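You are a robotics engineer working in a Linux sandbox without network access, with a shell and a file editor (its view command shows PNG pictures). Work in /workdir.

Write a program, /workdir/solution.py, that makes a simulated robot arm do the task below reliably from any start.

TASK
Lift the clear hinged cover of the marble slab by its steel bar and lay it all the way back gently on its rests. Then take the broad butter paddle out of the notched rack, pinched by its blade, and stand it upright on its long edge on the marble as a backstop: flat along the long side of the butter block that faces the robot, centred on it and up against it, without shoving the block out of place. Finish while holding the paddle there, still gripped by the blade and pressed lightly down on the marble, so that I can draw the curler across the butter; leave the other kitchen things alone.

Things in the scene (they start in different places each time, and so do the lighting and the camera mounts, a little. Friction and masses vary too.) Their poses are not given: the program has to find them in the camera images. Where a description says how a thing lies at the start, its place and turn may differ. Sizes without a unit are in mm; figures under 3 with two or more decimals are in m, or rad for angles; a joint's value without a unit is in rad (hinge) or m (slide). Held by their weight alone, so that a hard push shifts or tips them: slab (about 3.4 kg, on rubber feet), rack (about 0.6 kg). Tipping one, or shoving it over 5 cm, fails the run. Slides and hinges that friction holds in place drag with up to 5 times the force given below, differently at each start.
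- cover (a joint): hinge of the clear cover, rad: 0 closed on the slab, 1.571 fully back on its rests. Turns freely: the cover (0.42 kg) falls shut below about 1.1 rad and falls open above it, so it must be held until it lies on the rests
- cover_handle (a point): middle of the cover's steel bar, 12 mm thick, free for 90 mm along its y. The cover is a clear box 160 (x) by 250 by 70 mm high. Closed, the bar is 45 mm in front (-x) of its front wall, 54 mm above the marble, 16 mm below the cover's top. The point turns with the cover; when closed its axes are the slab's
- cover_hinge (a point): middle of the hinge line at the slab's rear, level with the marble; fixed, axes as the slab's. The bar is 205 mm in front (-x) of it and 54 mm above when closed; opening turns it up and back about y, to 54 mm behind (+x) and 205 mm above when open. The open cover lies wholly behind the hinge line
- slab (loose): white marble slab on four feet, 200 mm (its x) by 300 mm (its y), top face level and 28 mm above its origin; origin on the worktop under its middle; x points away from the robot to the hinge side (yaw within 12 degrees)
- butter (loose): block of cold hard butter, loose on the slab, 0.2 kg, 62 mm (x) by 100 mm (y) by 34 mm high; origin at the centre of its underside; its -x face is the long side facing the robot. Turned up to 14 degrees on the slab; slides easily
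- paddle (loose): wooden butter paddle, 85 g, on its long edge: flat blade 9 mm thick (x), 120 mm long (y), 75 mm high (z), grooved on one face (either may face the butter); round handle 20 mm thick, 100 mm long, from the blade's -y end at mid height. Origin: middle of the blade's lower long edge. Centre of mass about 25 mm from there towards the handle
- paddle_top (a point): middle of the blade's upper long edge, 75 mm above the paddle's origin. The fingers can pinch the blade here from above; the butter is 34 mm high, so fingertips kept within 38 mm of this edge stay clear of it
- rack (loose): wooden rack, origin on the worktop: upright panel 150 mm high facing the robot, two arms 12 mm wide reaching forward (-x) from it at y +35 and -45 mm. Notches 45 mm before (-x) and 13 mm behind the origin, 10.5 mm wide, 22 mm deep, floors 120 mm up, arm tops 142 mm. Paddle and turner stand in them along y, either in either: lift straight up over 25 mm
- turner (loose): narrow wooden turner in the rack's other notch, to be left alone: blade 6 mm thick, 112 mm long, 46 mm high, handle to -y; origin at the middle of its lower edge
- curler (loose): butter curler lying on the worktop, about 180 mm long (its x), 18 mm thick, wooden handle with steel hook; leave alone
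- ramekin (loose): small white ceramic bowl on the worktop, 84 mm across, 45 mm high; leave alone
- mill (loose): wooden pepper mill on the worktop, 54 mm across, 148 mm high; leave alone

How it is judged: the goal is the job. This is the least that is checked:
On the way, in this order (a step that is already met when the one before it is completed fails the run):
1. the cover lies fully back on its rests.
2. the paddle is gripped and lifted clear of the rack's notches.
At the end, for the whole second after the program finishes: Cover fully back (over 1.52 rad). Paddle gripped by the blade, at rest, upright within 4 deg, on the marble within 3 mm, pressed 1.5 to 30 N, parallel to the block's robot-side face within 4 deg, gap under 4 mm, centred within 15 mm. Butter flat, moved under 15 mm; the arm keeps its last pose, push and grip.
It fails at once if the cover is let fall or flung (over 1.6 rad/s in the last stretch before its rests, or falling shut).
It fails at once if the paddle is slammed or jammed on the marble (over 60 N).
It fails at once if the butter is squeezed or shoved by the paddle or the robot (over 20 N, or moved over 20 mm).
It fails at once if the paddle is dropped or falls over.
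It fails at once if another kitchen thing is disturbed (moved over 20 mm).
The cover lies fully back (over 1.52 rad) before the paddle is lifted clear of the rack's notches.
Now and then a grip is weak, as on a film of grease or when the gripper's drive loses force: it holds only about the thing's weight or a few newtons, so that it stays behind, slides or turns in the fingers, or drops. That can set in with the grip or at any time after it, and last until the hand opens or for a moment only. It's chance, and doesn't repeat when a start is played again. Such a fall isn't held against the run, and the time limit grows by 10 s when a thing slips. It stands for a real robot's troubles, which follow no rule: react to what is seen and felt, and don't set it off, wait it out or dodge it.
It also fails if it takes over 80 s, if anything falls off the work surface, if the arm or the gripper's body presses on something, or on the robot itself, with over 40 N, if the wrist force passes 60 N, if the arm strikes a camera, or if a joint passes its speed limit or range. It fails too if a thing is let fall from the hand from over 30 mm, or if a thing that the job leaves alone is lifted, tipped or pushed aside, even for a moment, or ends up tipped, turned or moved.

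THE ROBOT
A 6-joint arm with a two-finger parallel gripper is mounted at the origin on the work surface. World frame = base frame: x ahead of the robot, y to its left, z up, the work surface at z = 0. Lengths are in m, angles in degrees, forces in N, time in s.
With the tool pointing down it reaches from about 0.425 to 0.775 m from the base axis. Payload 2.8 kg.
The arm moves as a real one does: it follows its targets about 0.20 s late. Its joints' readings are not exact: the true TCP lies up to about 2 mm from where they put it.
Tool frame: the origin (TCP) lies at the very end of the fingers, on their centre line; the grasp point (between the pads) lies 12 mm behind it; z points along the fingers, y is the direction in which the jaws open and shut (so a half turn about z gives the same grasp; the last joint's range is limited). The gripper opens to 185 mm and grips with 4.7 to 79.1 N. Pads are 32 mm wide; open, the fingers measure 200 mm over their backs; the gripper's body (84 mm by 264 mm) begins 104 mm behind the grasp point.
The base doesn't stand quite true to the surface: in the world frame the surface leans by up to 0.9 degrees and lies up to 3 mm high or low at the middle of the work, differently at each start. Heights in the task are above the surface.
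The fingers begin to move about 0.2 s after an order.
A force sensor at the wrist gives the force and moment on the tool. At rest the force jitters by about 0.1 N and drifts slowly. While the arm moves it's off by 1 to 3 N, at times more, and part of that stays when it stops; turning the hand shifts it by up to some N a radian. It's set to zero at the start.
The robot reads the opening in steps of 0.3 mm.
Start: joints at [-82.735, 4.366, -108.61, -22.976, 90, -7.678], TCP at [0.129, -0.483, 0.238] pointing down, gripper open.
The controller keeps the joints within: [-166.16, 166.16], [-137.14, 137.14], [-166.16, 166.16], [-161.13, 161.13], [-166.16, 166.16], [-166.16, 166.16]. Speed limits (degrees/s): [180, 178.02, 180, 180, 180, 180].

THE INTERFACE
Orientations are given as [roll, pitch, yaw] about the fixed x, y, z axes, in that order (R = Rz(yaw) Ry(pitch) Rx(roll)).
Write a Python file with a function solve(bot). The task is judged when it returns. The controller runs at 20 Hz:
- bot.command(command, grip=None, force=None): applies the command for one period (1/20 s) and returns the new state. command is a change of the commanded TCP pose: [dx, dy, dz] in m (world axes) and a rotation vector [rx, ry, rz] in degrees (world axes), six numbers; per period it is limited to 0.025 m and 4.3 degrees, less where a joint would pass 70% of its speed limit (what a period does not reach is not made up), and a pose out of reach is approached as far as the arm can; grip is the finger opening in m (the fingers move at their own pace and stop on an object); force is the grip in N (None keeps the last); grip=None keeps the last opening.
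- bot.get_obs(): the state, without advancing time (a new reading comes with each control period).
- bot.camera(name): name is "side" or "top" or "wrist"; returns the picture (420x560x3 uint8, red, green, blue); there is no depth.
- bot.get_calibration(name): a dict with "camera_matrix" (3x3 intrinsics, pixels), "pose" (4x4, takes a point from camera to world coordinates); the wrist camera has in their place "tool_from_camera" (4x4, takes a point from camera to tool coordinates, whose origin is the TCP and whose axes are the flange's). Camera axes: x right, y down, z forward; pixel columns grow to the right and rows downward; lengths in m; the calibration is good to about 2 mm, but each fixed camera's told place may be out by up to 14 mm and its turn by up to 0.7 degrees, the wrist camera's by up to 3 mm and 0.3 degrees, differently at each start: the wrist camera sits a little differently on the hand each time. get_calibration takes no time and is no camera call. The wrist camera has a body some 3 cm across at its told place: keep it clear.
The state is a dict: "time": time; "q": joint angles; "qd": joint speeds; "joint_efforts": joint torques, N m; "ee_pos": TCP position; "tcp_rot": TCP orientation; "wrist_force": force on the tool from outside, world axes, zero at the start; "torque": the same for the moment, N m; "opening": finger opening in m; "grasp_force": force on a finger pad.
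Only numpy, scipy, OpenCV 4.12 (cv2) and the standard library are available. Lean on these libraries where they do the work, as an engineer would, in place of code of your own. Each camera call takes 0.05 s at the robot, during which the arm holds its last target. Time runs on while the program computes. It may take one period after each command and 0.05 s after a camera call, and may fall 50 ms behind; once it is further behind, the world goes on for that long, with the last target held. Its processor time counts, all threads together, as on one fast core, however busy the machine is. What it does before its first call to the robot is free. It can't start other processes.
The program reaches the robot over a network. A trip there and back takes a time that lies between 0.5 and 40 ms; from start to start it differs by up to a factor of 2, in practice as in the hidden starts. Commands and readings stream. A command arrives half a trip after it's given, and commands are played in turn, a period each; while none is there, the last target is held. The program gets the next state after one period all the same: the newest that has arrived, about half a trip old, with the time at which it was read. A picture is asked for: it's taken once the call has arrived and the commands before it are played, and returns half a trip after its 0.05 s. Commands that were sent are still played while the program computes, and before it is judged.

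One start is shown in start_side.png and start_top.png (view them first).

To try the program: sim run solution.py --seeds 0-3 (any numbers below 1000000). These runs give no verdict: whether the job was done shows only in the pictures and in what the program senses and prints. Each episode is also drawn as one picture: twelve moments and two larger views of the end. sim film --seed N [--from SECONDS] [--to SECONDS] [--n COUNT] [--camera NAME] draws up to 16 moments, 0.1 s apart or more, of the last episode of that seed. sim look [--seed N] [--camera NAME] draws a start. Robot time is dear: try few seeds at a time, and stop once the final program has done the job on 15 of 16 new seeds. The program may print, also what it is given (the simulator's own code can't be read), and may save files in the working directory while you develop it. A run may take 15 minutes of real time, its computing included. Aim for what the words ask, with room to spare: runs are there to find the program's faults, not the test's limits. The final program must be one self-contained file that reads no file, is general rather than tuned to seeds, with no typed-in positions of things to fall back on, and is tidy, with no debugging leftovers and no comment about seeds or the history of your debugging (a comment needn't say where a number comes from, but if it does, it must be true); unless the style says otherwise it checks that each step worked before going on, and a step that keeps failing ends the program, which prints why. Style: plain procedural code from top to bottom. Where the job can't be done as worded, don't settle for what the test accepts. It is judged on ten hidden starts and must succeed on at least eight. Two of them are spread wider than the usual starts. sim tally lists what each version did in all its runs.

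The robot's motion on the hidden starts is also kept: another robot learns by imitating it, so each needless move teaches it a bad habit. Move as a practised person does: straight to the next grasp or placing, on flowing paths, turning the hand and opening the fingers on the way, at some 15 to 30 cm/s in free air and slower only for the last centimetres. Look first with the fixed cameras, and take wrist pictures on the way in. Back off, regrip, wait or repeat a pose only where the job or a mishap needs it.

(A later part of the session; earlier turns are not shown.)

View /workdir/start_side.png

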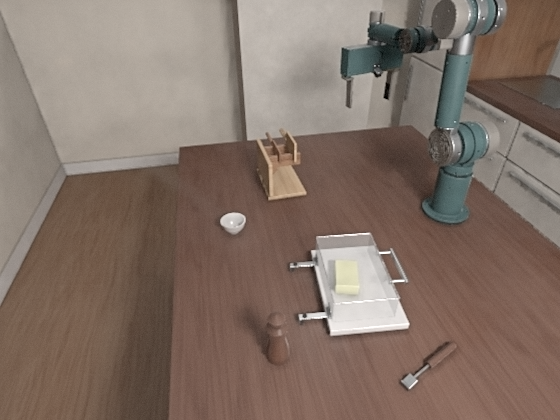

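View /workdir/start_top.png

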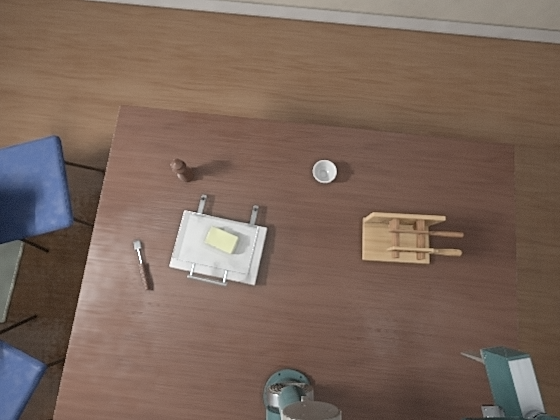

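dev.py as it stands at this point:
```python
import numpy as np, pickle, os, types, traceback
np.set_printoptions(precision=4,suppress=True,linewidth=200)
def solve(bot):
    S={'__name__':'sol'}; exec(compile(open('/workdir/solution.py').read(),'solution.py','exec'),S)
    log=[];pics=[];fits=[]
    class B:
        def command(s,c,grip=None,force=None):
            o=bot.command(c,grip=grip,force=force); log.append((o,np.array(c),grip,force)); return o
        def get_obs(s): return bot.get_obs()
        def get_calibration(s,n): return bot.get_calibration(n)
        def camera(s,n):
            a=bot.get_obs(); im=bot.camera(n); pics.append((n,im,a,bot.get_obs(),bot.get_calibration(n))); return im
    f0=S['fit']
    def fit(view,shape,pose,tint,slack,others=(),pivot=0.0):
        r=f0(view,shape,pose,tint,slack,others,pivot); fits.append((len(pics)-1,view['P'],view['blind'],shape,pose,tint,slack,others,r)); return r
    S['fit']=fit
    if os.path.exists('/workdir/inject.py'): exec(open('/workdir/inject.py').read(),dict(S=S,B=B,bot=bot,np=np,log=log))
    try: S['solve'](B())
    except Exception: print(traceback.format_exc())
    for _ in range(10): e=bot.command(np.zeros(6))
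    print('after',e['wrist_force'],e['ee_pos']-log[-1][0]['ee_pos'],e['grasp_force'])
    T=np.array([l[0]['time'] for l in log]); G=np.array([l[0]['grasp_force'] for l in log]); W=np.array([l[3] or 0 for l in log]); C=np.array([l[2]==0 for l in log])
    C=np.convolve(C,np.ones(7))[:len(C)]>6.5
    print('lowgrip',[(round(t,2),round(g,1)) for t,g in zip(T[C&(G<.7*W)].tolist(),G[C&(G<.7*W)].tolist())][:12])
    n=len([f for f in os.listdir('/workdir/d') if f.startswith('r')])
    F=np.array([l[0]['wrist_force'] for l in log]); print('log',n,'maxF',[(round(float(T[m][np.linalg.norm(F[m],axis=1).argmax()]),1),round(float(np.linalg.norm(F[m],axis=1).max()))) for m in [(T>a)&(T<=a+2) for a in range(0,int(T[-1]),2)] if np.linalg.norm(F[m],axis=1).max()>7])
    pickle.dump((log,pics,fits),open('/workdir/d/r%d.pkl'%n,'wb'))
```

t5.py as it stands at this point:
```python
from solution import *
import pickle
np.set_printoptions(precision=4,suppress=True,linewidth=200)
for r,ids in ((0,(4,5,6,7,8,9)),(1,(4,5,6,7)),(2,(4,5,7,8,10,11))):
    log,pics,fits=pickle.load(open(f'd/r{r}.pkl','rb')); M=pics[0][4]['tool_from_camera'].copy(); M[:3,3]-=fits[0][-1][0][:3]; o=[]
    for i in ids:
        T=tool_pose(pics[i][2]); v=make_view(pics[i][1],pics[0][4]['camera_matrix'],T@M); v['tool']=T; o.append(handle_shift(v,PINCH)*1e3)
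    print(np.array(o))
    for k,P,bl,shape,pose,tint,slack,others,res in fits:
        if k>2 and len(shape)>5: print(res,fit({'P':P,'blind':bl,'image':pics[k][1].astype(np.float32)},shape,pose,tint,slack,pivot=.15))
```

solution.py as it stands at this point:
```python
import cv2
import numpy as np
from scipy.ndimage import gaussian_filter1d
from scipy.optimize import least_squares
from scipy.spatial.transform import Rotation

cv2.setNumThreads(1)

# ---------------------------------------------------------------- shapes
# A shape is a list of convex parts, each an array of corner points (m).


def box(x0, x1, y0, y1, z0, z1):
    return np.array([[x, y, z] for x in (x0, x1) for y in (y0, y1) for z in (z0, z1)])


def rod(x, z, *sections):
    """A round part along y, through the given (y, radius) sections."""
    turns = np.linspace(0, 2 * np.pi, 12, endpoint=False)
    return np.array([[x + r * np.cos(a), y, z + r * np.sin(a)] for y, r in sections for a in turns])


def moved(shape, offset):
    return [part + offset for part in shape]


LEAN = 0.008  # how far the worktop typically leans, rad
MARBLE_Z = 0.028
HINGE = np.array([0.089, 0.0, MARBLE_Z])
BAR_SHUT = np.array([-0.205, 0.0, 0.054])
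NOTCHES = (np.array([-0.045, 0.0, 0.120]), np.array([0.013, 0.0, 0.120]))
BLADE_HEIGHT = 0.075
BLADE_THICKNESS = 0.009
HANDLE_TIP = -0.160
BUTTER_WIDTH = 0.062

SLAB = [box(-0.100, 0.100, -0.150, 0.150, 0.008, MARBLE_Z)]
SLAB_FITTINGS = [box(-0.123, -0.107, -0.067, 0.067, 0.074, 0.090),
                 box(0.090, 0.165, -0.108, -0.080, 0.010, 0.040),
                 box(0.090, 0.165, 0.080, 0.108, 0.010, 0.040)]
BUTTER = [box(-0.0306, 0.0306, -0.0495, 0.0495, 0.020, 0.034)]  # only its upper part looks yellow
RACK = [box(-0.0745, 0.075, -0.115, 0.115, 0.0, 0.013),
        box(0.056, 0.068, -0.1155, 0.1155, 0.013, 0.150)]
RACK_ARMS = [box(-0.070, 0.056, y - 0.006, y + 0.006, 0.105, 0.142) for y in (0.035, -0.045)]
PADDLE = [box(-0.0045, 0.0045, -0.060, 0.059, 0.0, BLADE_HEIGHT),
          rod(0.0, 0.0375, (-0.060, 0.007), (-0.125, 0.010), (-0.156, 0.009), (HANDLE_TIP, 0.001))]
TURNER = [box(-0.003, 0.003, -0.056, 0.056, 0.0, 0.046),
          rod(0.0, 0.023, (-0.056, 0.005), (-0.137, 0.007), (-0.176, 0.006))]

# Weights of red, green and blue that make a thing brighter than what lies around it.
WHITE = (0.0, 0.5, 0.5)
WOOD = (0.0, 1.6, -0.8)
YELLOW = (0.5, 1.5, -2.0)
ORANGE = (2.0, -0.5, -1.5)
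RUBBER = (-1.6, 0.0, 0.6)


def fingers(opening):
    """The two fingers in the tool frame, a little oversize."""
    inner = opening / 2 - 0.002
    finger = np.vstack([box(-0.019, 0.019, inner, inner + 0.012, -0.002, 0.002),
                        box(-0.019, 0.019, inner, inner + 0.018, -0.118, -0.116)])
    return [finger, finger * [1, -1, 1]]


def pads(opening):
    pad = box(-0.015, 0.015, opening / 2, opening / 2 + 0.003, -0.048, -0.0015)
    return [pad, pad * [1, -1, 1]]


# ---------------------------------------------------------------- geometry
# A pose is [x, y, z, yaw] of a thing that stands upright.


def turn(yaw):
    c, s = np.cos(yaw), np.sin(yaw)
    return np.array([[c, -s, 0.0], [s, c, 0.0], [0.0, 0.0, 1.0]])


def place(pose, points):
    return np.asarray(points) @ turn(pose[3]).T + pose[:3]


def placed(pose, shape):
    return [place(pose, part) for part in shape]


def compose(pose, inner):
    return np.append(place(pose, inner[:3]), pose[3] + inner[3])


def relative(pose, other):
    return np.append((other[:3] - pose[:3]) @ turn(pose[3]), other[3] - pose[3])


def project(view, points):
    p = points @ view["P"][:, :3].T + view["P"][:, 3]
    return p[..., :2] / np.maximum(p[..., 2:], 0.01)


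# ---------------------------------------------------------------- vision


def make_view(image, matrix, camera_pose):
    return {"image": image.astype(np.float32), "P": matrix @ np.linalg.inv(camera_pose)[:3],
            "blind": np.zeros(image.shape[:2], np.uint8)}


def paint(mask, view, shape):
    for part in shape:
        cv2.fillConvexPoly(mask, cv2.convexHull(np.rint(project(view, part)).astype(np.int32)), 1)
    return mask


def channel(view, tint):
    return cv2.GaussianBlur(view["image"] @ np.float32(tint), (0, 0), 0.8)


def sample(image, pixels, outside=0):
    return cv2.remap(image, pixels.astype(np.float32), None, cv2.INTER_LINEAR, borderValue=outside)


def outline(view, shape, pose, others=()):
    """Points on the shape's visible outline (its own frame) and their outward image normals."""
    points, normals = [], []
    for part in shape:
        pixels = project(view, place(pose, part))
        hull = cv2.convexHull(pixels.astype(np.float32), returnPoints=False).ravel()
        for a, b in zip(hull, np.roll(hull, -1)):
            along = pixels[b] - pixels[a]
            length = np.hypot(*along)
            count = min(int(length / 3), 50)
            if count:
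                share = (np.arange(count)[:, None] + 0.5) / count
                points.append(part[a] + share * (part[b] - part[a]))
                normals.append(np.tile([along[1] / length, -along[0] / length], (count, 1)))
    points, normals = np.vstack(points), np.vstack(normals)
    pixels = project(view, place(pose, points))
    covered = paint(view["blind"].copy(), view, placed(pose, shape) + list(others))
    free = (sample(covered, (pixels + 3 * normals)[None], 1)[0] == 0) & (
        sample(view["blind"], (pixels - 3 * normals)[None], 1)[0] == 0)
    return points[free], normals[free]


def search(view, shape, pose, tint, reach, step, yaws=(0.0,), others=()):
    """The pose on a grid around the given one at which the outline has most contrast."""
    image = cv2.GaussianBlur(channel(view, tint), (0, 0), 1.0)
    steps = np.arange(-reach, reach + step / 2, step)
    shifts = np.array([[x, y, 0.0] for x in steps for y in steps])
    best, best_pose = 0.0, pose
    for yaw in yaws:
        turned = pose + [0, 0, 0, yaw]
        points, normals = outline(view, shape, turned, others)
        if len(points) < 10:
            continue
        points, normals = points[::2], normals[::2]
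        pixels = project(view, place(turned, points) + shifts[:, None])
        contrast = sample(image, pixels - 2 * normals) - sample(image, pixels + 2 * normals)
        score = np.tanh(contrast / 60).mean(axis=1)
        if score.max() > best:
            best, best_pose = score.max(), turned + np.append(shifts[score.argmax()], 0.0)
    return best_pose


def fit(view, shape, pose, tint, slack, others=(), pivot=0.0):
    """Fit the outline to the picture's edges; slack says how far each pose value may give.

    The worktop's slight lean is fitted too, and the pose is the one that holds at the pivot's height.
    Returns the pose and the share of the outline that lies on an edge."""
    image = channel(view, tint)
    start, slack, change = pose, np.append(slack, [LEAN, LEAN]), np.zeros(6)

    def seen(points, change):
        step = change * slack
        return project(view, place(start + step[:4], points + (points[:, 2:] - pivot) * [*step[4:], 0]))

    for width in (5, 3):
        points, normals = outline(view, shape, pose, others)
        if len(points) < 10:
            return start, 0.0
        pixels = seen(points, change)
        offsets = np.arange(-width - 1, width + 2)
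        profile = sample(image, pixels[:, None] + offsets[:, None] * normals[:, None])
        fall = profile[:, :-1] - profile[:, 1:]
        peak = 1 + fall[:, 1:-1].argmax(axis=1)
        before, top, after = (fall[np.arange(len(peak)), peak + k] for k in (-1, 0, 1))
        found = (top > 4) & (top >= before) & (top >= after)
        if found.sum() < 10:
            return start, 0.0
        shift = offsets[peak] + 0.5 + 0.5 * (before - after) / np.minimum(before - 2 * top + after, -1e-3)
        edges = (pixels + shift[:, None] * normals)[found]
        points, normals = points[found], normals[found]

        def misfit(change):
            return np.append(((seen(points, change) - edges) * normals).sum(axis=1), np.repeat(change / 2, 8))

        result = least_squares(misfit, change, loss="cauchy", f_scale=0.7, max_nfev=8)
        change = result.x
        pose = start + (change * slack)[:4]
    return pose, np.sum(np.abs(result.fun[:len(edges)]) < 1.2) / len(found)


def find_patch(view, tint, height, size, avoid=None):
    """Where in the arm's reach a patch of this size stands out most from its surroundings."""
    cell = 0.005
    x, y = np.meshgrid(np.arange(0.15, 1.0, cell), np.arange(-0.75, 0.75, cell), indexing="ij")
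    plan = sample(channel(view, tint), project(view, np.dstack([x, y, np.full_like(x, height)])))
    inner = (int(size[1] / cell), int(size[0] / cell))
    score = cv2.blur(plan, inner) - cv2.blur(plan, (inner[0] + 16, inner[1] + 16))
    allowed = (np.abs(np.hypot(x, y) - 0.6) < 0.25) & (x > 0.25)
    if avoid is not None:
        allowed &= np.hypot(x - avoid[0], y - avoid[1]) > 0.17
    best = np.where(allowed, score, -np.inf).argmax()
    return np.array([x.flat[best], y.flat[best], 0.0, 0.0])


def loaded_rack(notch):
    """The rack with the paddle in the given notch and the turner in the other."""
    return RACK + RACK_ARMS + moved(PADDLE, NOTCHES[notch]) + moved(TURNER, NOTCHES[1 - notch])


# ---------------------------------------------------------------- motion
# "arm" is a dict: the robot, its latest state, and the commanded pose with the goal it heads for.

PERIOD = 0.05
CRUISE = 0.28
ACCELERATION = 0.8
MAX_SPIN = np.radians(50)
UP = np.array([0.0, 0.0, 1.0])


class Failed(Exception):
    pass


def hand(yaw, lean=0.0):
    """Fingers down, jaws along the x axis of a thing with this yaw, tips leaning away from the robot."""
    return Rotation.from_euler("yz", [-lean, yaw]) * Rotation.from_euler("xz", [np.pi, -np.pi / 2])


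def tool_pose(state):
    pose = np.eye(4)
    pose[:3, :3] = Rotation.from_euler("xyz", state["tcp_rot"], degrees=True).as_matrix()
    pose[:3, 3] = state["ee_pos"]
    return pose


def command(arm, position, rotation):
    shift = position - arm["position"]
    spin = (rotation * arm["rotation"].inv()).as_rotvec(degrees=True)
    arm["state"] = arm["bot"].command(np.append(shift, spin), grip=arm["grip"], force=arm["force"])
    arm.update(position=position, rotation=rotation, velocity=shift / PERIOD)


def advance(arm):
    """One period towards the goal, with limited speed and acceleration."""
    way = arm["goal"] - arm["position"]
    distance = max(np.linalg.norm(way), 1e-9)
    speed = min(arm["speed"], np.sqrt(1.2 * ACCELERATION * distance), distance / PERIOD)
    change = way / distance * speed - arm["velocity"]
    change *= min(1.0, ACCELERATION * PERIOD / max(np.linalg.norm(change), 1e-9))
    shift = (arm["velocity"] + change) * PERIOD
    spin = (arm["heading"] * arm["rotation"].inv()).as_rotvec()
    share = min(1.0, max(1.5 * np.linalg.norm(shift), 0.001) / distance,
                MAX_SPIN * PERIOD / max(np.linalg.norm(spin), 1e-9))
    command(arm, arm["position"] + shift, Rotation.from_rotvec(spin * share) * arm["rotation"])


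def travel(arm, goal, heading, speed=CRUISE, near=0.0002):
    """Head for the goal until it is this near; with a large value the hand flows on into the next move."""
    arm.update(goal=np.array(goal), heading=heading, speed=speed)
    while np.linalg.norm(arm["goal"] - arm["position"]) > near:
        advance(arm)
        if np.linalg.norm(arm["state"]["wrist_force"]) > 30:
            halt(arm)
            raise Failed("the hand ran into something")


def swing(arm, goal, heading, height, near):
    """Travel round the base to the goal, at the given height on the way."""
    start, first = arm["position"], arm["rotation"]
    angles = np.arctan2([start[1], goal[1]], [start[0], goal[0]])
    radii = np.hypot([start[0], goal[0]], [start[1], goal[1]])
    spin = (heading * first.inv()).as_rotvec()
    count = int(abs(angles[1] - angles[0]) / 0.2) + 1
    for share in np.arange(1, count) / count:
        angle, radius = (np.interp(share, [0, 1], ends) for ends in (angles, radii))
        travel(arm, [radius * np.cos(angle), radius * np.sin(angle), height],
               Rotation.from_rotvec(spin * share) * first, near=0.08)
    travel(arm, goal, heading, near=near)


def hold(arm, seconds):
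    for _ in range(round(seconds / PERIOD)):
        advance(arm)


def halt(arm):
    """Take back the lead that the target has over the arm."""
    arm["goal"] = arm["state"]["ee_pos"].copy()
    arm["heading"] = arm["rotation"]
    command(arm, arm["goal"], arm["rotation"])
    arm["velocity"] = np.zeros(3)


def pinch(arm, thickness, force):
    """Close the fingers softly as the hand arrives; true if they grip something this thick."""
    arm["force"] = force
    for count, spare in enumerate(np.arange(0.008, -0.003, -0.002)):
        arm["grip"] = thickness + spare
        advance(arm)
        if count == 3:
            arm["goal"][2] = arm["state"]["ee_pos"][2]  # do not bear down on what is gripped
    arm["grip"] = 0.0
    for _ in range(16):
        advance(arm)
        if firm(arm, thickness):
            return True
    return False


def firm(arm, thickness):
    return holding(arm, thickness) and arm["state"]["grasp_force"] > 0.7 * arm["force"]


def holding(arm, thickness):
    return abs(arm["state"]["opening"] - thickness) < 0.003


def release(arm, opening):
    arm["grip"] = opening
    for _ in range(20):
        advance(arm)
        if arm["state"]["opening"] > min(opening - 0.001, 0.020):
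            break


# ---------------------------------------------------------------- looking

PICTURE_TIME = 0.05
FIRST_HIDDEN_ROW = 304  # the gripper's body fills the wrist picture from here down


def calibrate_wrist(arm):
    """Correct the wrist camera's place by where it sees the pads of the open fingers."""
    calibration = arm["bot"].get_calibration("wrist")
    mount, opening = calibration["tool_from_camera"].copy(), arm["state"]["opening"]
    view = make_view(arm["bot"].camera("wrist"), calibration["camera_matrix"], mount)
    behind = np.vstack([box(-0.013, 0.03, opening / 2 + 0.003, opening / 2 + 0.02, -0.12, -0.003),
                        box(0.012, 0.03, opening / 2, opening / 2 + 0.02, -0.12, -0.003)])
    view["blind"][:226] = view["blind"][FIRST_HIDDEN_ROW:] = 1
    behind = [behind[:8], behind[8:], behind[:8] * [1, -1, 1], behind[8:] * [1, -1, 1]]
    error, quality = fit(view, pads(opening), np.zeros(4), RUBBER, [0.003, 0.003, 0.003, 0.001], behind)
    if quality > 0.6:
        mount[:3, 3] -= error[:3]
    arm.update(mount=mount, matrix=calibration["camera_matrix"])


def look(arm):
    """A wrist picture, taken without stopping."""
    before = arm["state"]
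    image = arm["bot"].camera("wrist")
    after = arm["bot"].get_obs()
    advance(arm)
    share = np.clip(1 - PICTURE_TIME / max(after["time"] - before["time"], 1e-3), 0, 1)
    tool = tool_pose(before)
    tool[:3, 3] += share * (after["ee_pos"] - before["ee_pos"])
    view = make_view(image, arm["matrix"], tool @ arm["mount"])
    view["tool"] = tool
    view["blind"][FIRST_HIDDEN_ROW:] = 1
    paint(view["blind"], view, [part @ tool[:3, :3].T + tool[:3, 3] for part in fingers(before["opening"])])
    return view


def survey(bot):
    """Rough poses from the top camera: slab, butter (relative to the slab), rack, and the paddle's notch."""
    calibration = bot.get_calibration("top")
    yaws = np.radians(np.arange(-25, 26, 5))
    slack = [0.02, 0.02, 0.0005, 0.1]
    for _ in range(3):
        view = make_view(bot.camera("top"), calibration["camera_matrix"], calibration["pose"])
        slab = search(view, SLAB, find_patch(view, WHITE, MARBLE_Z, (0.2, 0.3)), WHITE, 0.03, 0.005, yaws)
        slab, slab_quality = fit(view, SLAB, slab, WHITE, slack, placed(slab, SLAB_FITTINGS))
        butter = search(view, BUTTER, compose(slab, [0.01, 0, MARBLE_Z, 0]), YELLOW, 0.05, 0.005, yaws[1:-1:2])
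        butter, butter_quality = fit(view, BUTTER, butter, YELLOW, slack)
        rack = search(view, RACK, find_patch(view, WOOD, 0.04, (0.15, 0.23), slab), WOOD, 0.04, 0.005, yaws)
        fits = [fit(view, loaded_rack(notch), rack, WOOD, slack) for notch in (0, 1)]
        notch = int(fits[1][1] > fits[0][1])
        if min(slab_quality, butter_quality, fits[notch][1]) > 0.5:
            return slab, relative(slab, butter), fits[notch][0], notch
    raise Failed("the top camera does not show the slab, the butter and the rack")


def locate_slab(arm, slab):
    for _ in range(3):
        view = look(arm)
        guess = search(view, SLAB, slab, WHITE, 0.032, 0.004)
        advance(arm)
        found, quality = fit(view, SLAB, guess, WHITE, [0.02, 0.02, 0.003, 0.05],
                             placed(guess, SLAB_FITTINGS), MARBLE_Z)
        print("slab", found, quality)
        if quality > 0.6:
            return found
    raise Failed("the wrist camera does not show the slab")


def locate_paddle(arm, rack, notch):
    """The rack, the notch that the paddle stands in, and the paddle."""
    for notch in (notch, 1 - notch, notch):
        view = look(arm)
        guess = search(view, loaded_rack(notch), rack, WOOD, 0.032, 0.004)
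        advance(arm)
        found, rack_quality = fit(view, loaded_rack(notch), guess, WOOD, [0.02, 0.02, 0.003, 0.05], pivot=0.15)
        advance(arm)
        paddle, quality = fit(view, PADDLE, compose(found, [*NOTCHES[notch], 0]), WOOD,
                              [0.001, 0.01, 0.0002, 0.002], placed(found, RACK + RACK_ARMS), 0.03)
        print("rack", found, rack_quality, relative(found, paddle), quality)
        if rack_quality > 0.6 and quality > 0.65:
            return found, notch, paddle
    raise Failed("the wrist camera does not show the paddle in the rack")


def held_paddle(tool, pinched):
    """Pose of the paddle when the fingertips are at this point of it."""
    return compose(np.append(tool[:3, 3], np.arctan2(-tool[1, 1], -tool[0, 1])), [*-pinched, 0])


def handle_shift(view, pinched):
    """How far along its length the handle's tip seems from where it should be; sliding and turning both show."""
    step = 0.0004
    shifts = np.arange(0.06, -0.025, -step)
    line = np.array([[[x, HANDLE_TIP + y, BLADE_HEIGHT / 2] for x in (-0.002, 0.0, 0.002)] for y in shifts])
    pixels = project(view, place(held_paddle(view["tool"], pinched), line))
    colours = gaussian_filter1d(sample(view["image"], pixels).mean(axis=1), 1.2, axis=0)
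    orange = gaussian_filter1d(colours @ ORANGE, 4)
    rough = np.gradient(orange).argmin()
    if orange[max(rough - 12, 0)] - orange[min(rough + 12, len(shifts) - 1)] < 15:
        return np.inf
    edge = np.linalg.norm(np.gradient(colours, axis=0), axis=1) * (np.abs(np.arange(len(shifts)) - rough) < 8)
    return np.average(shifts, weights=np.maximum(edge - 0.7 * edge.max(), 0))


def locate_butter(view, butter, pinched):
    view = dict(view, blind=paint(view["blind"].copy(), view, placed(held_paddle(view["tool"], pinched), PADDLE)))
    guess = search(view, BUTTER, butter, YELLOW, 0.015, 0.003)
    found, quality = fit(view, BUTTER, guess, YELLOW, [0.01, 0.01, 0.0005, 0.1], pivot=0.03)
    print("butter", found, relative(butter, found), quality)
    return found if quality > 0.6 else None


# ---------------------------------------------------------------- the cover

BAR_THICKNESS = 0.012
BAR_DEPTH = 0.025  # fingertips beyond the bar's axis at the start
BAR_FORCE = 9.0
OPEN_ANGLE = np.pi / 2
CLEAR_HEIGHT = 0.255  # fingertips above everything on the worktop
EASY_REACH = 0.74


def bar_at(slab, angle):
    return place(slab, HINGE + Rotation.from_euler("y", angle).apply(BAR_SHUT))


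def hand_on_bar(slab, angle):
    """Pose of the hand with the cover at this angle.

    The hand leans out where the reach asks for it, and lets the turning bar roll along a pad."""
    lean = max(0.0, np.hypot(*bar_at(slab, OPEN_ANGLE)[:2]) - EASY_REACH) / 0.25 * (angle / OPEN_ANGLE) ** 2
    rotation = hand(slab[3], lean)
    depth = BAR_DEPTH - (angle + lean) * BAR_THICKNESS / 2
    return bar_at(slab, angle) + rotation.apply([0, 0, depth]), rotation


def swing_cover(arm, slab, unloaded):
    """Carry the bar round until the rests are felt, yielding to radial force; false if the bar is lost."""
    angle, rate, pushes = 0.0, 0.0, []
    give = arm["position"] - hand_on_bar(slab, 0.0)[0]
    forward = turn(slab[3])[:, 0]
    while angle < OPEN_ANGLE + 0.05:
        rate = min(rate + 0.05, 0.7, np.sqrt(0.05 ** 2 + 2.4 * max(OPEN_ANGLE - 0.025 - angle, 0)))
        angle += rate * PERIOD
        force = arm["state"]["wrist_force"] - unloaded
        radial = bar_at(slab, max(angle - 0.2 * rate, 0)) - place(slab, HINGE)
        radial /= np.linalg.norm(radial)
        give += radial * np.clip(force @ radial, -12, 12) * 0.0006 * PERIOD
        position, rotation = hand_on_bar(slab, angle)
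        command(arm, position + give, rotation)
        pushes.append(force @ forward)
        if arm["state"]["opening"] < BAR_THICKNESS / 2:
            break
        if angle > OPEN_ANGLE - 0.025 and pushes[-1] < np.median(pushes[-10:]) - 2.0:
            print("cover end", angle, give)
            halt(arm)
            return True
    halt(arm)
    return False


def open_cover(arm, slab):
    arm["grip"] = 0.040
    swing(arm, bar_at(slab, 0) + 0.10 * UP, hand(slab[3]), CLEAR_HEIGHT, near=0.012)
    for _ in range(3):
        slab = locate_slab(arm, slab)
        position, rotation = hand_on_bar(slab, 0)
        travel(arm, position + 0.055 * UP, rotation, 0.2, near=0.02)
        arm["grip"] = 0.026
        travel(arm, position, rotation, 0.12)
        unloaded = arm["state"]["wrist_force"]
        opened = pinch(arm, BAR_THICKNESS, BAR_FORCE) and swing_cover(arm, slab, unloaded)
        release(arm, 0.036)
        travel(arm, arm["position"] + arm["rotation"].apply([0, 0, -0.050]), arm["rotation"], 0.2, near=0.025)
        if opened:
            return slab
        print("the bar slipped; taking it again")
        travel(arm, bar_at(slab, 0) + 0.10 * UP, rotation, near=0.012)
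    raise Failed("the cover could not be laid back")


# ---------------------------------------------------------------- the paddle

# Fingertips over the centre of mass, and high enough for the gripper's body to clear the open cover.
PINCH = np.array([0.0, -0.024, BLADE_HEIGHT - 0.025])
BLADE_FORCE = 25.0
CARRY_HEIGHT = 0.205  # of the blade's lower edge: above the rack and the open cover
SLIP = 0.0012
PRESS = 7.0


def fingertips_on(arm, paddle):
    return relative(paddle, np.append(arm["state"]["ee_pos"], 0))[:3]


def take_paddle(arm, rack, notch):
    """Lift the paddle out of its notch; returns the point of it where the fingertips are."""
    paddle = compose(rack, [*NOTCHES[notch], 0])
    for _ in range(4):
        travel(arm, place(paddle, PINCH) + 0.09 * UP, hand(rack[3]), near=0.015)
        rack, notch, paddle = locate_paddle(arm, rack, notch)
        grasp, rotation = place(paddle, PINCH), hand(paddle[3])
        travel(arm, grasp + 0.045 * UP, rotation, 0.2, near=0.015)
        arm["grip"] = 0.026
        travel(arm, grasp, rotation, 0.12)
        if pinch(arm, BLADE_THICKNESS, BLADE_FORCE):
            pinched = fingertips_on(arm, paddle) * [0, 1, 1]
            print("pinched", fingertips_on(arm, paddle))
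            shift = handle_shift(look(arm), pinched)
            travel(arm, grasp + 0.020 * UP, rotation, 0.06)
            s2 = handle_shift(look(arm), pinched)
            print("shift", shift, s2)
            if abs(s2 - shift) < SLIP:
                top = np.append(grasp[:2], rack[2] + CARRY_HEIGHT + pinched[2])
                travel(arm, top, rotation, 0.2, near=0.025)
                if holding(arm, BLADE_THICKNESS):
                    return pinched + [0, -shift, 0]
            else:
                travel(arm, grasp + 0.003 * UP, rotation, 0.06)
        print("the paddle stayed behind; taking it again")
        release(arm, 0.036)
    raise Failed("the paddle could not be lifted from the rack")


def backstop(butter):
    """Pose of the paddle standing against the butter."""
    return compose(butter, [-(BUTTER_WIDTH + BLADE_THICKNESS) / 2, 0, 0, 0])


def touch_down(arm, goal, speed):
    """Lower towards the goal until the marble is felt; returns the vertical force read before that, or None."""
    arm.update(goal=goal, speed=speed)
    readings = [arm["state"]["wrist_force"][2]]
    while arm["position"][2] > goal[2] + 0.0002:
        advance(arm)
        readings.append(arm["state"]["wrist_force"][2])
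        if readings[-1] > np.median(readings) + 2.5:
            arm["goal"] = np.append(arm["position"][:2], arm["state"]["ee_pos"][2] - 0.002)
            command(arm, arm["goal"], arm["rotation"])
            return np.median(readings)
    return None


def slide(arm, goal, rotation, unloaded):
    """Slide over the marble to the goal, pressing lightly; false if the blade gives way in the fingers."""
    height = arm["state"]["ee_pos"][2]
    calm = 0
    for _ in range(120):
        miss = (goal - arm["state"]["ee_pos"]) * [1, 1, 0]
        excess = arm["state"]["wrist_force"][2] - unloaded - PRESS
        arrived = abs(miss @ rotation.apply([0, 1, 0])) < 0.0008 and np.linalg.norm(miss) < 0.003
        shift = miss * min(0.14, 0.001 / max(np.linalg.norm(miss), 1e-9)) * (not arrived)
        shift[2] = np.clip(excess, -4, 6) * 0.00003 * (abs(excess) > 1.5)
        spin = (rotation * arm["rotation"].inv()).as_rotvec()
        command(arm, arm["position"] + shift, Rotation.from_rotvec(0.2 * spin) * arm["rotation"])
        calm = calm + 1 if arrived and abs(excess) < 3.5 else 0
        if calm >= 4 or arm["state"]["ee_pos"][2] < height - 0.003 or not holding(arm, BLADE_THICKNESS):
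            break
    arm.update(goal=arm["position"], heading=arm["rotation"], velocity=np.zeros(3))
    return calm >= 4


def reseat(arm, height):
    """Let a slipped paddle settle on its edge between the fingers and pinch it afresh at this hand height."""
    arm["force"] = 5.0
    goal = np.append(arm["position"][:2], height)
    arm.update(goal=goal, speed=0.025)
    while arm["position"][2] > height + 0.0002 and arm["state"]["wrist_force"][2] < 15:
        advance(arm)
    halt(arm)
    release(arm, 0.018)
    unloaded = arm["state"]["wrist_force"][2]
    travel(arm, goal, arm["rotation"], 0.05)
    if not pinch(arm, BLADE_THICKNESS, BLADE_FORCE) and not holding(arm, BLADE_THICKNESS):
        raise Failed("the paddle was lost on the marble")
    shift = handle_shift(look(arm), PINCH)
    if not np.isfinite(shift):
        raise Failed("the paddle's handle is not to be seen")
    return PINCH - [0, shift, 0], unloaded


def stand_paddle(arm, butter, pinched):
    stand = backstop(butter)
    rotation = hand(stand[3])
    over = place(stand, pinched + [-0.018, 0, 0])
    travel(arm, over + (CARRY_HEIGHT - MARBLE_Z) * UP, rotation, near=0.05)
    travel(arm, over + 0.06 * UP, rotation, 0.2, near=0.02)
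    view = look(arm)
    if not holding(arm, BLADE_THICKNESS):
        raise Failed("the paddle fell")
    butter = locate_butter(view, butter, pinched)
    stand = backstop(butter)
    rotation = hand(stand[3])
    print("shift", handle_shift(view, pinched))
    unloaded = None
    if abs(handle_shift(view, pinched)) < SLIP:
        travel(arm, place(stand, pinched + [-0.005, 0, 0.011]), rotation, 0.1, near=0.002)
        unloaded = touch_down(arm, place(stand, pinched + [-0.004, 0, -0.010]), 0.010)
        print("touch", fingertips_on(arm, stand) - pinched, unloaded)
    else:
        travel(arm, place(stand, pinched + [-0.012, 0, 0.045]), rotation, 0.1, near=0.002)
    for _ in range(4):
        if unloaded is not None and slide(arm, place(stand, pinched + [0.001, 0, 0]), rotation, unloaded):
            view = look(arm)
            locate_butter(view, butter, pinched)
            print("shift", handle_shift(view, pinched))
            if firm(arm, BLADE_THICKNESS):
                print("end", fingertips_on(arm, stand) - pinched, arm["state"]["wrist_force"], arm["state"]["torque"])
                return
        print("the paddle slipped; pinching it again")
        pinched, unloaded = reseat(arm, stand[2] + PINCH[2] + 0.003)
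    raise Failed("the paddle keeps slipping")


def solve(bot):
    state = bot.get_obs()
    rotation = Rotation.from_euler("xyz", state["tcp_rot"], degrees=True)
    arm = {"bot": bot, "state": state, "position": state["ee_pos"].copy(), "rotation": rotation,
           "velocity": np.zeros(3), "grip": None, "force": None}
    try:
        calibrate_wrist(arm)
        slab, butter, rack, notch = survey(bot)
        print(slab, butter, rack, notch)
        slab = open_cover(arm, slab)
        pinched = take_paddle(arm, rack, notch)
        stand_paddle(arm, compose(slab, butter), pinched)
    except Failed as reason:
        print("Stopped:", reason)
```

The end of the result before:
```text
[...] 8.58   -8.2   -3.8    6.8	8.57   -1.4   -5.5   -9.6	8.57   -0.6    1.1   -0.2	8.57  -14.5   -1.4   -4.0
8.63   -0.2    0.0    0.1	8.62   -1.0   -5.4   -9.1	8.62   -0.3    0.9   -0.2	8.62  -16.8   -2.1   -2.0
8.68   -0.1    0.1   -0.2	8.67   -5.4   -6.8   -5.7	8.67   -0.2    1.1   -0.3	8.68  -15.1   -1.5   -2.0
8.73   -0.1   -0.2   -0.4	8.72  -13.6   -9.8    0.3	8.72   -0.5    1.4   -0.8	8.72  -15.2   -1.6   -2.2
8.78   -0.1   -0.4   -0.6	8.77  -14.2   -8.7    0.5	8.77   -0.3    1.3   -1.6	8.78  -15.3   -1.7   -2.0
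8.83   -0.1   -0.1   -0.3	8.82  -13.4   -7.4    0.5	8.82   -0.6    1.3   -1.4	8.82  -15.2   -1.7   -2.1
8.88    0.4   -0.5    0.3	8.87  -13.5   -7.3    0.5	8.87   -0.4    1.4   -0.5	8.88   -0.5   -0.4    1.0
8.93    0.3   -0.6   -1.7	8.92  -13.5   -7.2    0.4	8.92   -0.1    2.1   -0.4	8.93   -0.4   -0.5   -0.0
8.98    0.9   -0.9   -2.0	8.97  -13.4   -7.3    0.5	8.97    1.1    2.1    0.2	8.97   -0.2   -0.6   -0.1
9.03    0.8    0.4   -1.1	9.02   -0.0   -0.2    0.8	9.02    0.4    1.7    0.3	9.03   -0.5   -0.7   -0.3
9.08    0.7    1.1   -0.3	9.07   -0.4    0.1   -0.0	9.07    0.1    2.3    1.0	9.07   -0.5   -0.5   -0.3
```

```bash
cd /workdir; python3 - <<'E'
import re
s=open('solution.py').read()
def rep(a,b):
    global s
    assert s.count(a)>=1,a
    s=s.replace(a,b)
def cut(a,b,new):
    global s
    i=s.index(a); j=s.index(b,i); s=s[:i]+new+s[j:]
s='''"""Lay the slab's cover back, then stand the butter paddle against the butter and hold it there."""

'''+s
rep("HINGE = np.array([0.089,","HINGE = np.array([0.0887,")
rep('''    arm.update(position=position, rotation=rotation, velocity=shift / PERIOD)
''','''    arm.update(position=position, rotation=rotation, velocity=shift / PERIOD)
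    if arm["grip"] == 0.0 and arm["state"]["grasp_force"] < 0.6 * arm["force"]:
        arm["faltered"] = True
''')
rep('''# "arm" is a dict: the robot, its latest state, and the commanded pose with the goal it heads for.''','''# "arm" is a dict: the robot, its latest state, the commanded pose with the goal it heads for,
# and whether the pads have lost force at any time since the last pinch ("faltered").''')
cut("def pinch(arm","def holding",'''def pinch(arm, thickness, force):
    """Close the fingers softly as the hand arrives; true if they grip something this thick firmly."""
    arm["force"] = force
    for _ in range(3):
        for count, spare in enumerate(np.arange(0.008, -0.003, -0.002)):
            arm["grip"] = thickness + spare
            advance(arm)
            if count == 3:
                arm["goal"][2] = arm["state"]["ee_pos"][2]  # do not bear down on what is gripped
        arm["grip"] = 0.0
        for _ in range(14):
            advance(arm)
            if holding(arm, thickness) and arm["state"]["grasp_force"] > 0.8 * force:
                arm["faltered"] = False
                return True
        if not holding(arm, thickness):
            break
        release(arm, thickness + 0.010)
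    return False


''')
rep('''        print("slab", found, quality)\n''','')
rep('''        print("rack", found, rack_quality, relative(found, paddle), quality)\n''','')
rep('''    print("butter", found, relative(butter, found), quality)\n''','')
rep('''            print("cover end", angle, give)\n''','')
cut("def handle_shift(","def locate_butter",'''def handle_shift(view, pinched):
    """How far along its length the handle's end seems from where it should be; sliding and turning both show."""
    shifts = np.arange(0.06, -0.025, -0.0004)
    paddle = held_paddle(view["tool"], pinched)
    ends = []
    for side in (-0.006, 0.006):
        line = np.array([[side, HANDLE_END + shift, BLADE_HEIGHT / 2 + 0.003] for shift in shifts])
        colours = gaussian_filter1d(sample(view["image"], project(view, place(paddle, line))[None])[0], 1.5, axis=0)
        fall = -np.gradient(gaussian_filter1d(colours @ ORANGE, 4))
        if fall.max() < 1.0:
            return np.inf
        near = np.abs(np.arange(len(shifts)) - fall.argmax()) < 7
        edge = np.linalg.norm(np.gradient(colours, axis=0), axis=1) * near
        ends.append(np.average(shifts, weights=np.maximum(edge - 0.6 * edge.max(), 0)))
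    return np.mean(ends)


''')
rep("HANDLE_TIP = -0.160","HANDLE_END = -0.156")
rep("(-0.156, 0.009), (HANDLE_TIP, 0.001)","(HANDLE_END, 0.009), (-0.160, 0.001)")
rep('''def locate_butter(view, butter, pinched):
''','''def locate_butter(view, butter, pinched):
    """The butter, seen past the paddle in the hand; None if it is not made out."""
''')
cut("def swing_cover(","# ---------------------------------------------------------------- the paddle",'''def swing_cover(arm, slab, angle, unloaded):
    """Carry the bar round until the rests are felt, yielding to radial force.

    Returns whether they were felt, and the angle reached."""
    rate, pushes = 0.0, []
    give = arm["position"] - hand_on_bar(slab, angle)[0]
    forward = turn(slab[3])[:, 0]
    rested = False
    while not rested and angle < OPEN_ANGLE + 0.05 and arm["state"]["opening"] > BAR_THICKNESS / 2:
        rate = min(rate + 0.05, 0.7, np.sqrt(0.04 ** 2 + 2.4 * max(OPEN_ANGLE - 0.025 - angle, 0)))
        angle += rate * PERIOD
        force = arm["state"]["wrist_force"] - unloaded
        radial = bar_at(slab, max(angle - LAG * rate, 0)) - place(slab, HINGE)
        radial /= np.linalg.norm(radial)
        give += radial * np.clip(force @ radial, -12, 12) * BAR_YIELD * PERIOD
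        position, rotation = hand_on_bar(slab, angle)
        command(arm, position + give, rotation)
        pushes.append(force @ forward)
        rested = angle > OPEN_ANGLE - 0.04 and pushes[-1] < np.median(pushes[-12:]) - 3.0
    halt(arm)
    return rested, angle - LAG * rate


def open_cover(arm, slab):
    """Lay the cover on its rests; returns the slab's pose as the wrist camera saw it."""
    arm["grip"] = 0.040
    swing(arm, bar_at(slab, 0) + 0.10 * UP, hand(slab[3]), CLEAR_HEIGHT, near=0.012)
    angle = 0.0
    for _ in range(4):
        if angle == 0.0:
            slab = locate_slab(arm, slab)
        position, rotation = hand_on_bar(slab, angle)
        travel(arm, position + rotation.apply([0, 0, -0.055]), rotation, 0.2, near=0.02)
        arm["grip"] = 0.026
        travel(arm, position, rotation, 0.12)
        unloaded = arm["state"]["wrist_force"]
        if pinch(arm, BAR_THICKNESS, BAR_FORCE):
            rested, reached = swing_cover(arm, slab, angle, unloaded)
            fell_open = reached > BALANCE_ANGLE
        else:
            rested, fell_open = False, angle == 0.0
        release(arm, 0.036)
        travel(arm, arm["position"] + arm["rotation"].apply([0, 0, -0.050]), arm["rotation"], 0.2, near=0.025)
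        if rested:
            return slab
        print("The bar is not in the hand; taking it again.")
        angle = OPEN_ANGLE - 0.01 if fell_open else 0.0
        height = max(arm["goal"][2], bar_at(slab, angle)[2] + 0.05)
        travel(arm, np.append(arm["goal"][:2], height), arm["rotation"], near=0.025)
        travel(arm, np.append(bar_at(slab, angle)[:2], height), hand_on_bar(slab, angle)[1], near=0.03)
        if not fell_open:
            travel(arm, bar_at(slab, 0) + 0.10 * UP, hand(slab[3]), near=0.012)
    raise Failed("the cover could not be laid back")


''')
rep("OPEN_ANGLE = np.pi / 2\n","BAR_YIELD = 0.0005  # m/s per N\nBALANCE_ANGLE = 1.1\nOPEN_ANGLE = np.pi / 2\n")
rep("PERIOD = 0.05\n","PERIOD = 0.05\nLAG = 0.2\n")
cut("SLIP = 0.0012","def fingertips_on","SLIP = 0.002  # apparent shift of the handle's end that counts as a slip\nPRESS = 7.0\n\n\n")
cut("def take_paddle","def backstop",'''def take_paddle(arm, rack, notch):
    """Lift the paddle out of its notch; returns the point of it where the fingertips are."""
    paddle = compose(rack, [*NOTCHES[notch], 0])
    for _ in range(4):
        travel(arm, place(paddle, PINCH) + 0.09 * UP, hand(rack[3]), near=0.015)
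        rack, notch, paddle = locate_paddle(arm, rack, notch)
        grasp, rotation = place(paddle, PINCH), hand(paddle[3])
        travel(arm, grasp + 0.045 * UP, rotation, 0.2, near=0.015)
        arm["grip"] = 0.026
        travel(arm, grasp, rotation, 0.12)
        if pinch(arm, BLADE_THICKNESS, BLADE_FORCE):
            pinched = fingertips_on(arm, paddle) * [0, 1, 1]
            shift = handle_shift(look(arm), pinched)
            travel(arm, grasp + 0.020 * UP, rotation, 0.06)
            if abs(shift) < 0.015 and abs(handle_shift(look(arm), pinched) - shift) < SLIP and not arm["faltered"]:
                travel(arm, np.append(grasp[:2], rack[2] + CARRY_HEIGHT + pinched[2]), rotation, 0.2, near=0.025)
                if holding(arm, BLADE_THICKNESS):
                    return pinched - [0, shift, 0]
            else:
                travel(arm, grasp + 0.003 * UP, rotation, 0.06)
        print("The paddle slipped in the rack; taking it again.")
        release(arm, 0.036)
    raise Failed("the paddle could not be lifted from the rack")


''')
cut("def touch_down","def slide",'''def touch_down(arm, spot, rotation):
    """Lower the hand to where the blade should meet the marble, and on until that is felt.

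    Returns the vertical force read before the touch, or None if there was none."""
    readings = [arm["state"]["wrist_force"][2]]
    arm["heading"] = rotation
    while arm["position"][2] > spot[2] - 0.010 and holding(arm, BLADE_THICKNESS):
        height = arm["position"][2] - spot[2]
        arm["goal"] = spot + min(max(height - 0.03, -0.012), 0.015) * UP
        arm["speed"] = np.clip(5 * (height - 0.010), 0.010, 0.03 if arm["faltered"] else 0.15)
        advance(arm)
        readings.append(arm["state"]["wrist_force"][2])
        unloaded = np.median(readings[-12:])
        if readings[-1] > unloaded + 3.0:
            arm["goal"] = np.append(arm["position"][:2], arm["state"]["ee_pos"][2] - 0.002)
            command(arm, arm["goal"], arm["rotation"])
            arm["velocity"] = np.zeros(3)
            return unloaded
    return None


''')
rep('''or arm["state"]["ee_pos"][2] < height - 0.003 or not holding(arm, BLADE_THICKNESS):''','''or arm["state"]["ee_pos"][2] < height - 0.003 or arm["faltered"]:''')
rep("    return calm >= 4\n",'    return calm >= 4 and not arm["faltered"]\n')
rep('''    if not pinch(arm, BLADE_THICKNESS, BLADE_FORCE) and not holding(arm, BLADE_THICKNESS):
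        raise Failed("the paddle was lost on the marble")''','''    if not pinch(arm, BLADE_THICKNESS, BLADE_FORCE):
        raise Failed("the paddle could not be pinched again on the marble")''')
rep('''afresh at this hand height."""''','''afresh at this hand height.

    Returns the point of it where the fingertips now are, and the vertical force read without load."""''')
cut("def stand_paddle","def solve",'''def stand_paddle(arm, butter, pinched):
    """Set the paddle down just short of the butter, slide it up to it and press it on the marble."""
    stand = backstop(butter)
    over = place(stand, pinched + [-0.018, 0, 0])
    travel(arm, over + (CARRY_HEIGHT - MARBLE_Z) * UP, hand(stand[3]), near=0.05)
    travel(arm, over + 0.06 * UP, hand(stand[3]), 0.22, near=0.02)
    for _ in range(3):
        if not holding(arm, BLADE_THICKNESS):
            raise Failed("the paddle fell from the fingers")
        view = look(arm)
        seen = locate_butter(view, butter, pinched)
        if seen is not None:
            break
    else:
        raise Failed("the wrist camera does not show the butter")
    butter, stand = seen, backstop(seen)
    arm["faltered"] |= abs(handle_shift(view, pinched)) > SLIP
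    short = 0.010 if arm["faltered"] else 0.004
    unloaded = touch_down(arm, place(stand, pinched + [-short, 0, 0]), hand(stand[3]))
    if not holding(arm, BLADE_THICKNESS) and unloaded is None:
        raise Failed("the paddle fell from the fingers")
    for _ in range(5):
        if unloaded is None or arm["faltered"]:
            print("The paddle slipped; pinching it again.")
            pinched, unloaded = reseat(arm, stand[2] + PINCH[2] + 0.003)
        if not slide(arm, place(stand, pinched + [0.001, 0, 0]), hand(stand[3]), unloaded):
            unloaded = None
            continue
        view = look(arm)
        arm["faltered"] |= abs(handle_shift(view, pinched)) > 1.5 * SLIP
        seen = locate_butter(view, butter, pinched)
        if seen is not None:
            gap, aside, _, skew = relative(held_paddle(view["tool"], pinched), backstop(seen))
            if gap > 0.0028 or abs(aside) > 0.010 or abs(skew) > np.radians(2.5):
                butter, stand = seen, backstop(seen)
                continue
        if not arm["faltered"]:
            return
    raise Failed("the paddle would not stay against the butter")


''')
rep('''        print(slab, butter, rack, notch)\n''','')
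rep('''"grip": None, "force": None}''','''"grip": None, "force": None, "faltered": False}''')
open('solution.py','w').write(s)
s=open('dev.py').read()
s=s.replace("    if os.path.exists","""    def wrap(n,show):
        f=S[n]
        def g(*a):
            r=f(*a); print('%.1f'%bot.get_obs()['time'],n,*show(a,r)); return r
        S[n]=g
    q=lambda k=1:[round(float(f[-1][1]),2) for f in fits[-k:]]
    wrap('survey',lambda a,r:(*r,q(4)))
    wrap('locate_slab',lambda a,r:(r,q()))
    wrap('swing_cover',lambda a,r:r)
    wrap('locate_paddle',lambda a,r:(r[0],r[1],S['relative'](r[0],r[2]),q(2)))
    wrap('handle_shift',lambda a,r:(round(r*1e3,1),))
    wrap('locate_butter',lambda a,r:(None if r is None else (S['relative'](a[1],r),S['relative'](S['held_paddle'](a[0]['tool'],a[2]),S['backstop'](r))),q()))
    wrap('touch_down',lambda a,r:(a[0]['state']['ee_pos']-a[1],r))
    wrap('slide',lambda a,r:(r,a[0]['state']['ee_pos']-a[1],round(a[0]['state']['wrist_force'][2]-a[3],1)))
    if os.path.exists""")
open('dev.py','w').write(s)
s=open('t5.py').read()
s=s.replace("(2,(4,5,7,8,10,11))","(3,(4,5,6,7)),(4,(4,5,6,7)),(5,(4,5,6,7,8)),(6,(4,5,7,8,9,10))").split("    for k,P")[0]
open('t5.py','w').write(s)
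E
python3 t5.py
```

```text
[ 0.9349  1.0024  1.5611  1.1077 -0.0249 -0.2967]
[-0.0297  0.0334  1.5375  0.9933]
[2.377  2.4613 3.1403 2.5556]
[1.6007 1.7345 1.6911 2.7842]
[2.0818 2.2421 3.3187 1.7584 1.9853]
[0.7801 3.7043 1.1414 1.1889 1.3448 1.5277]
```

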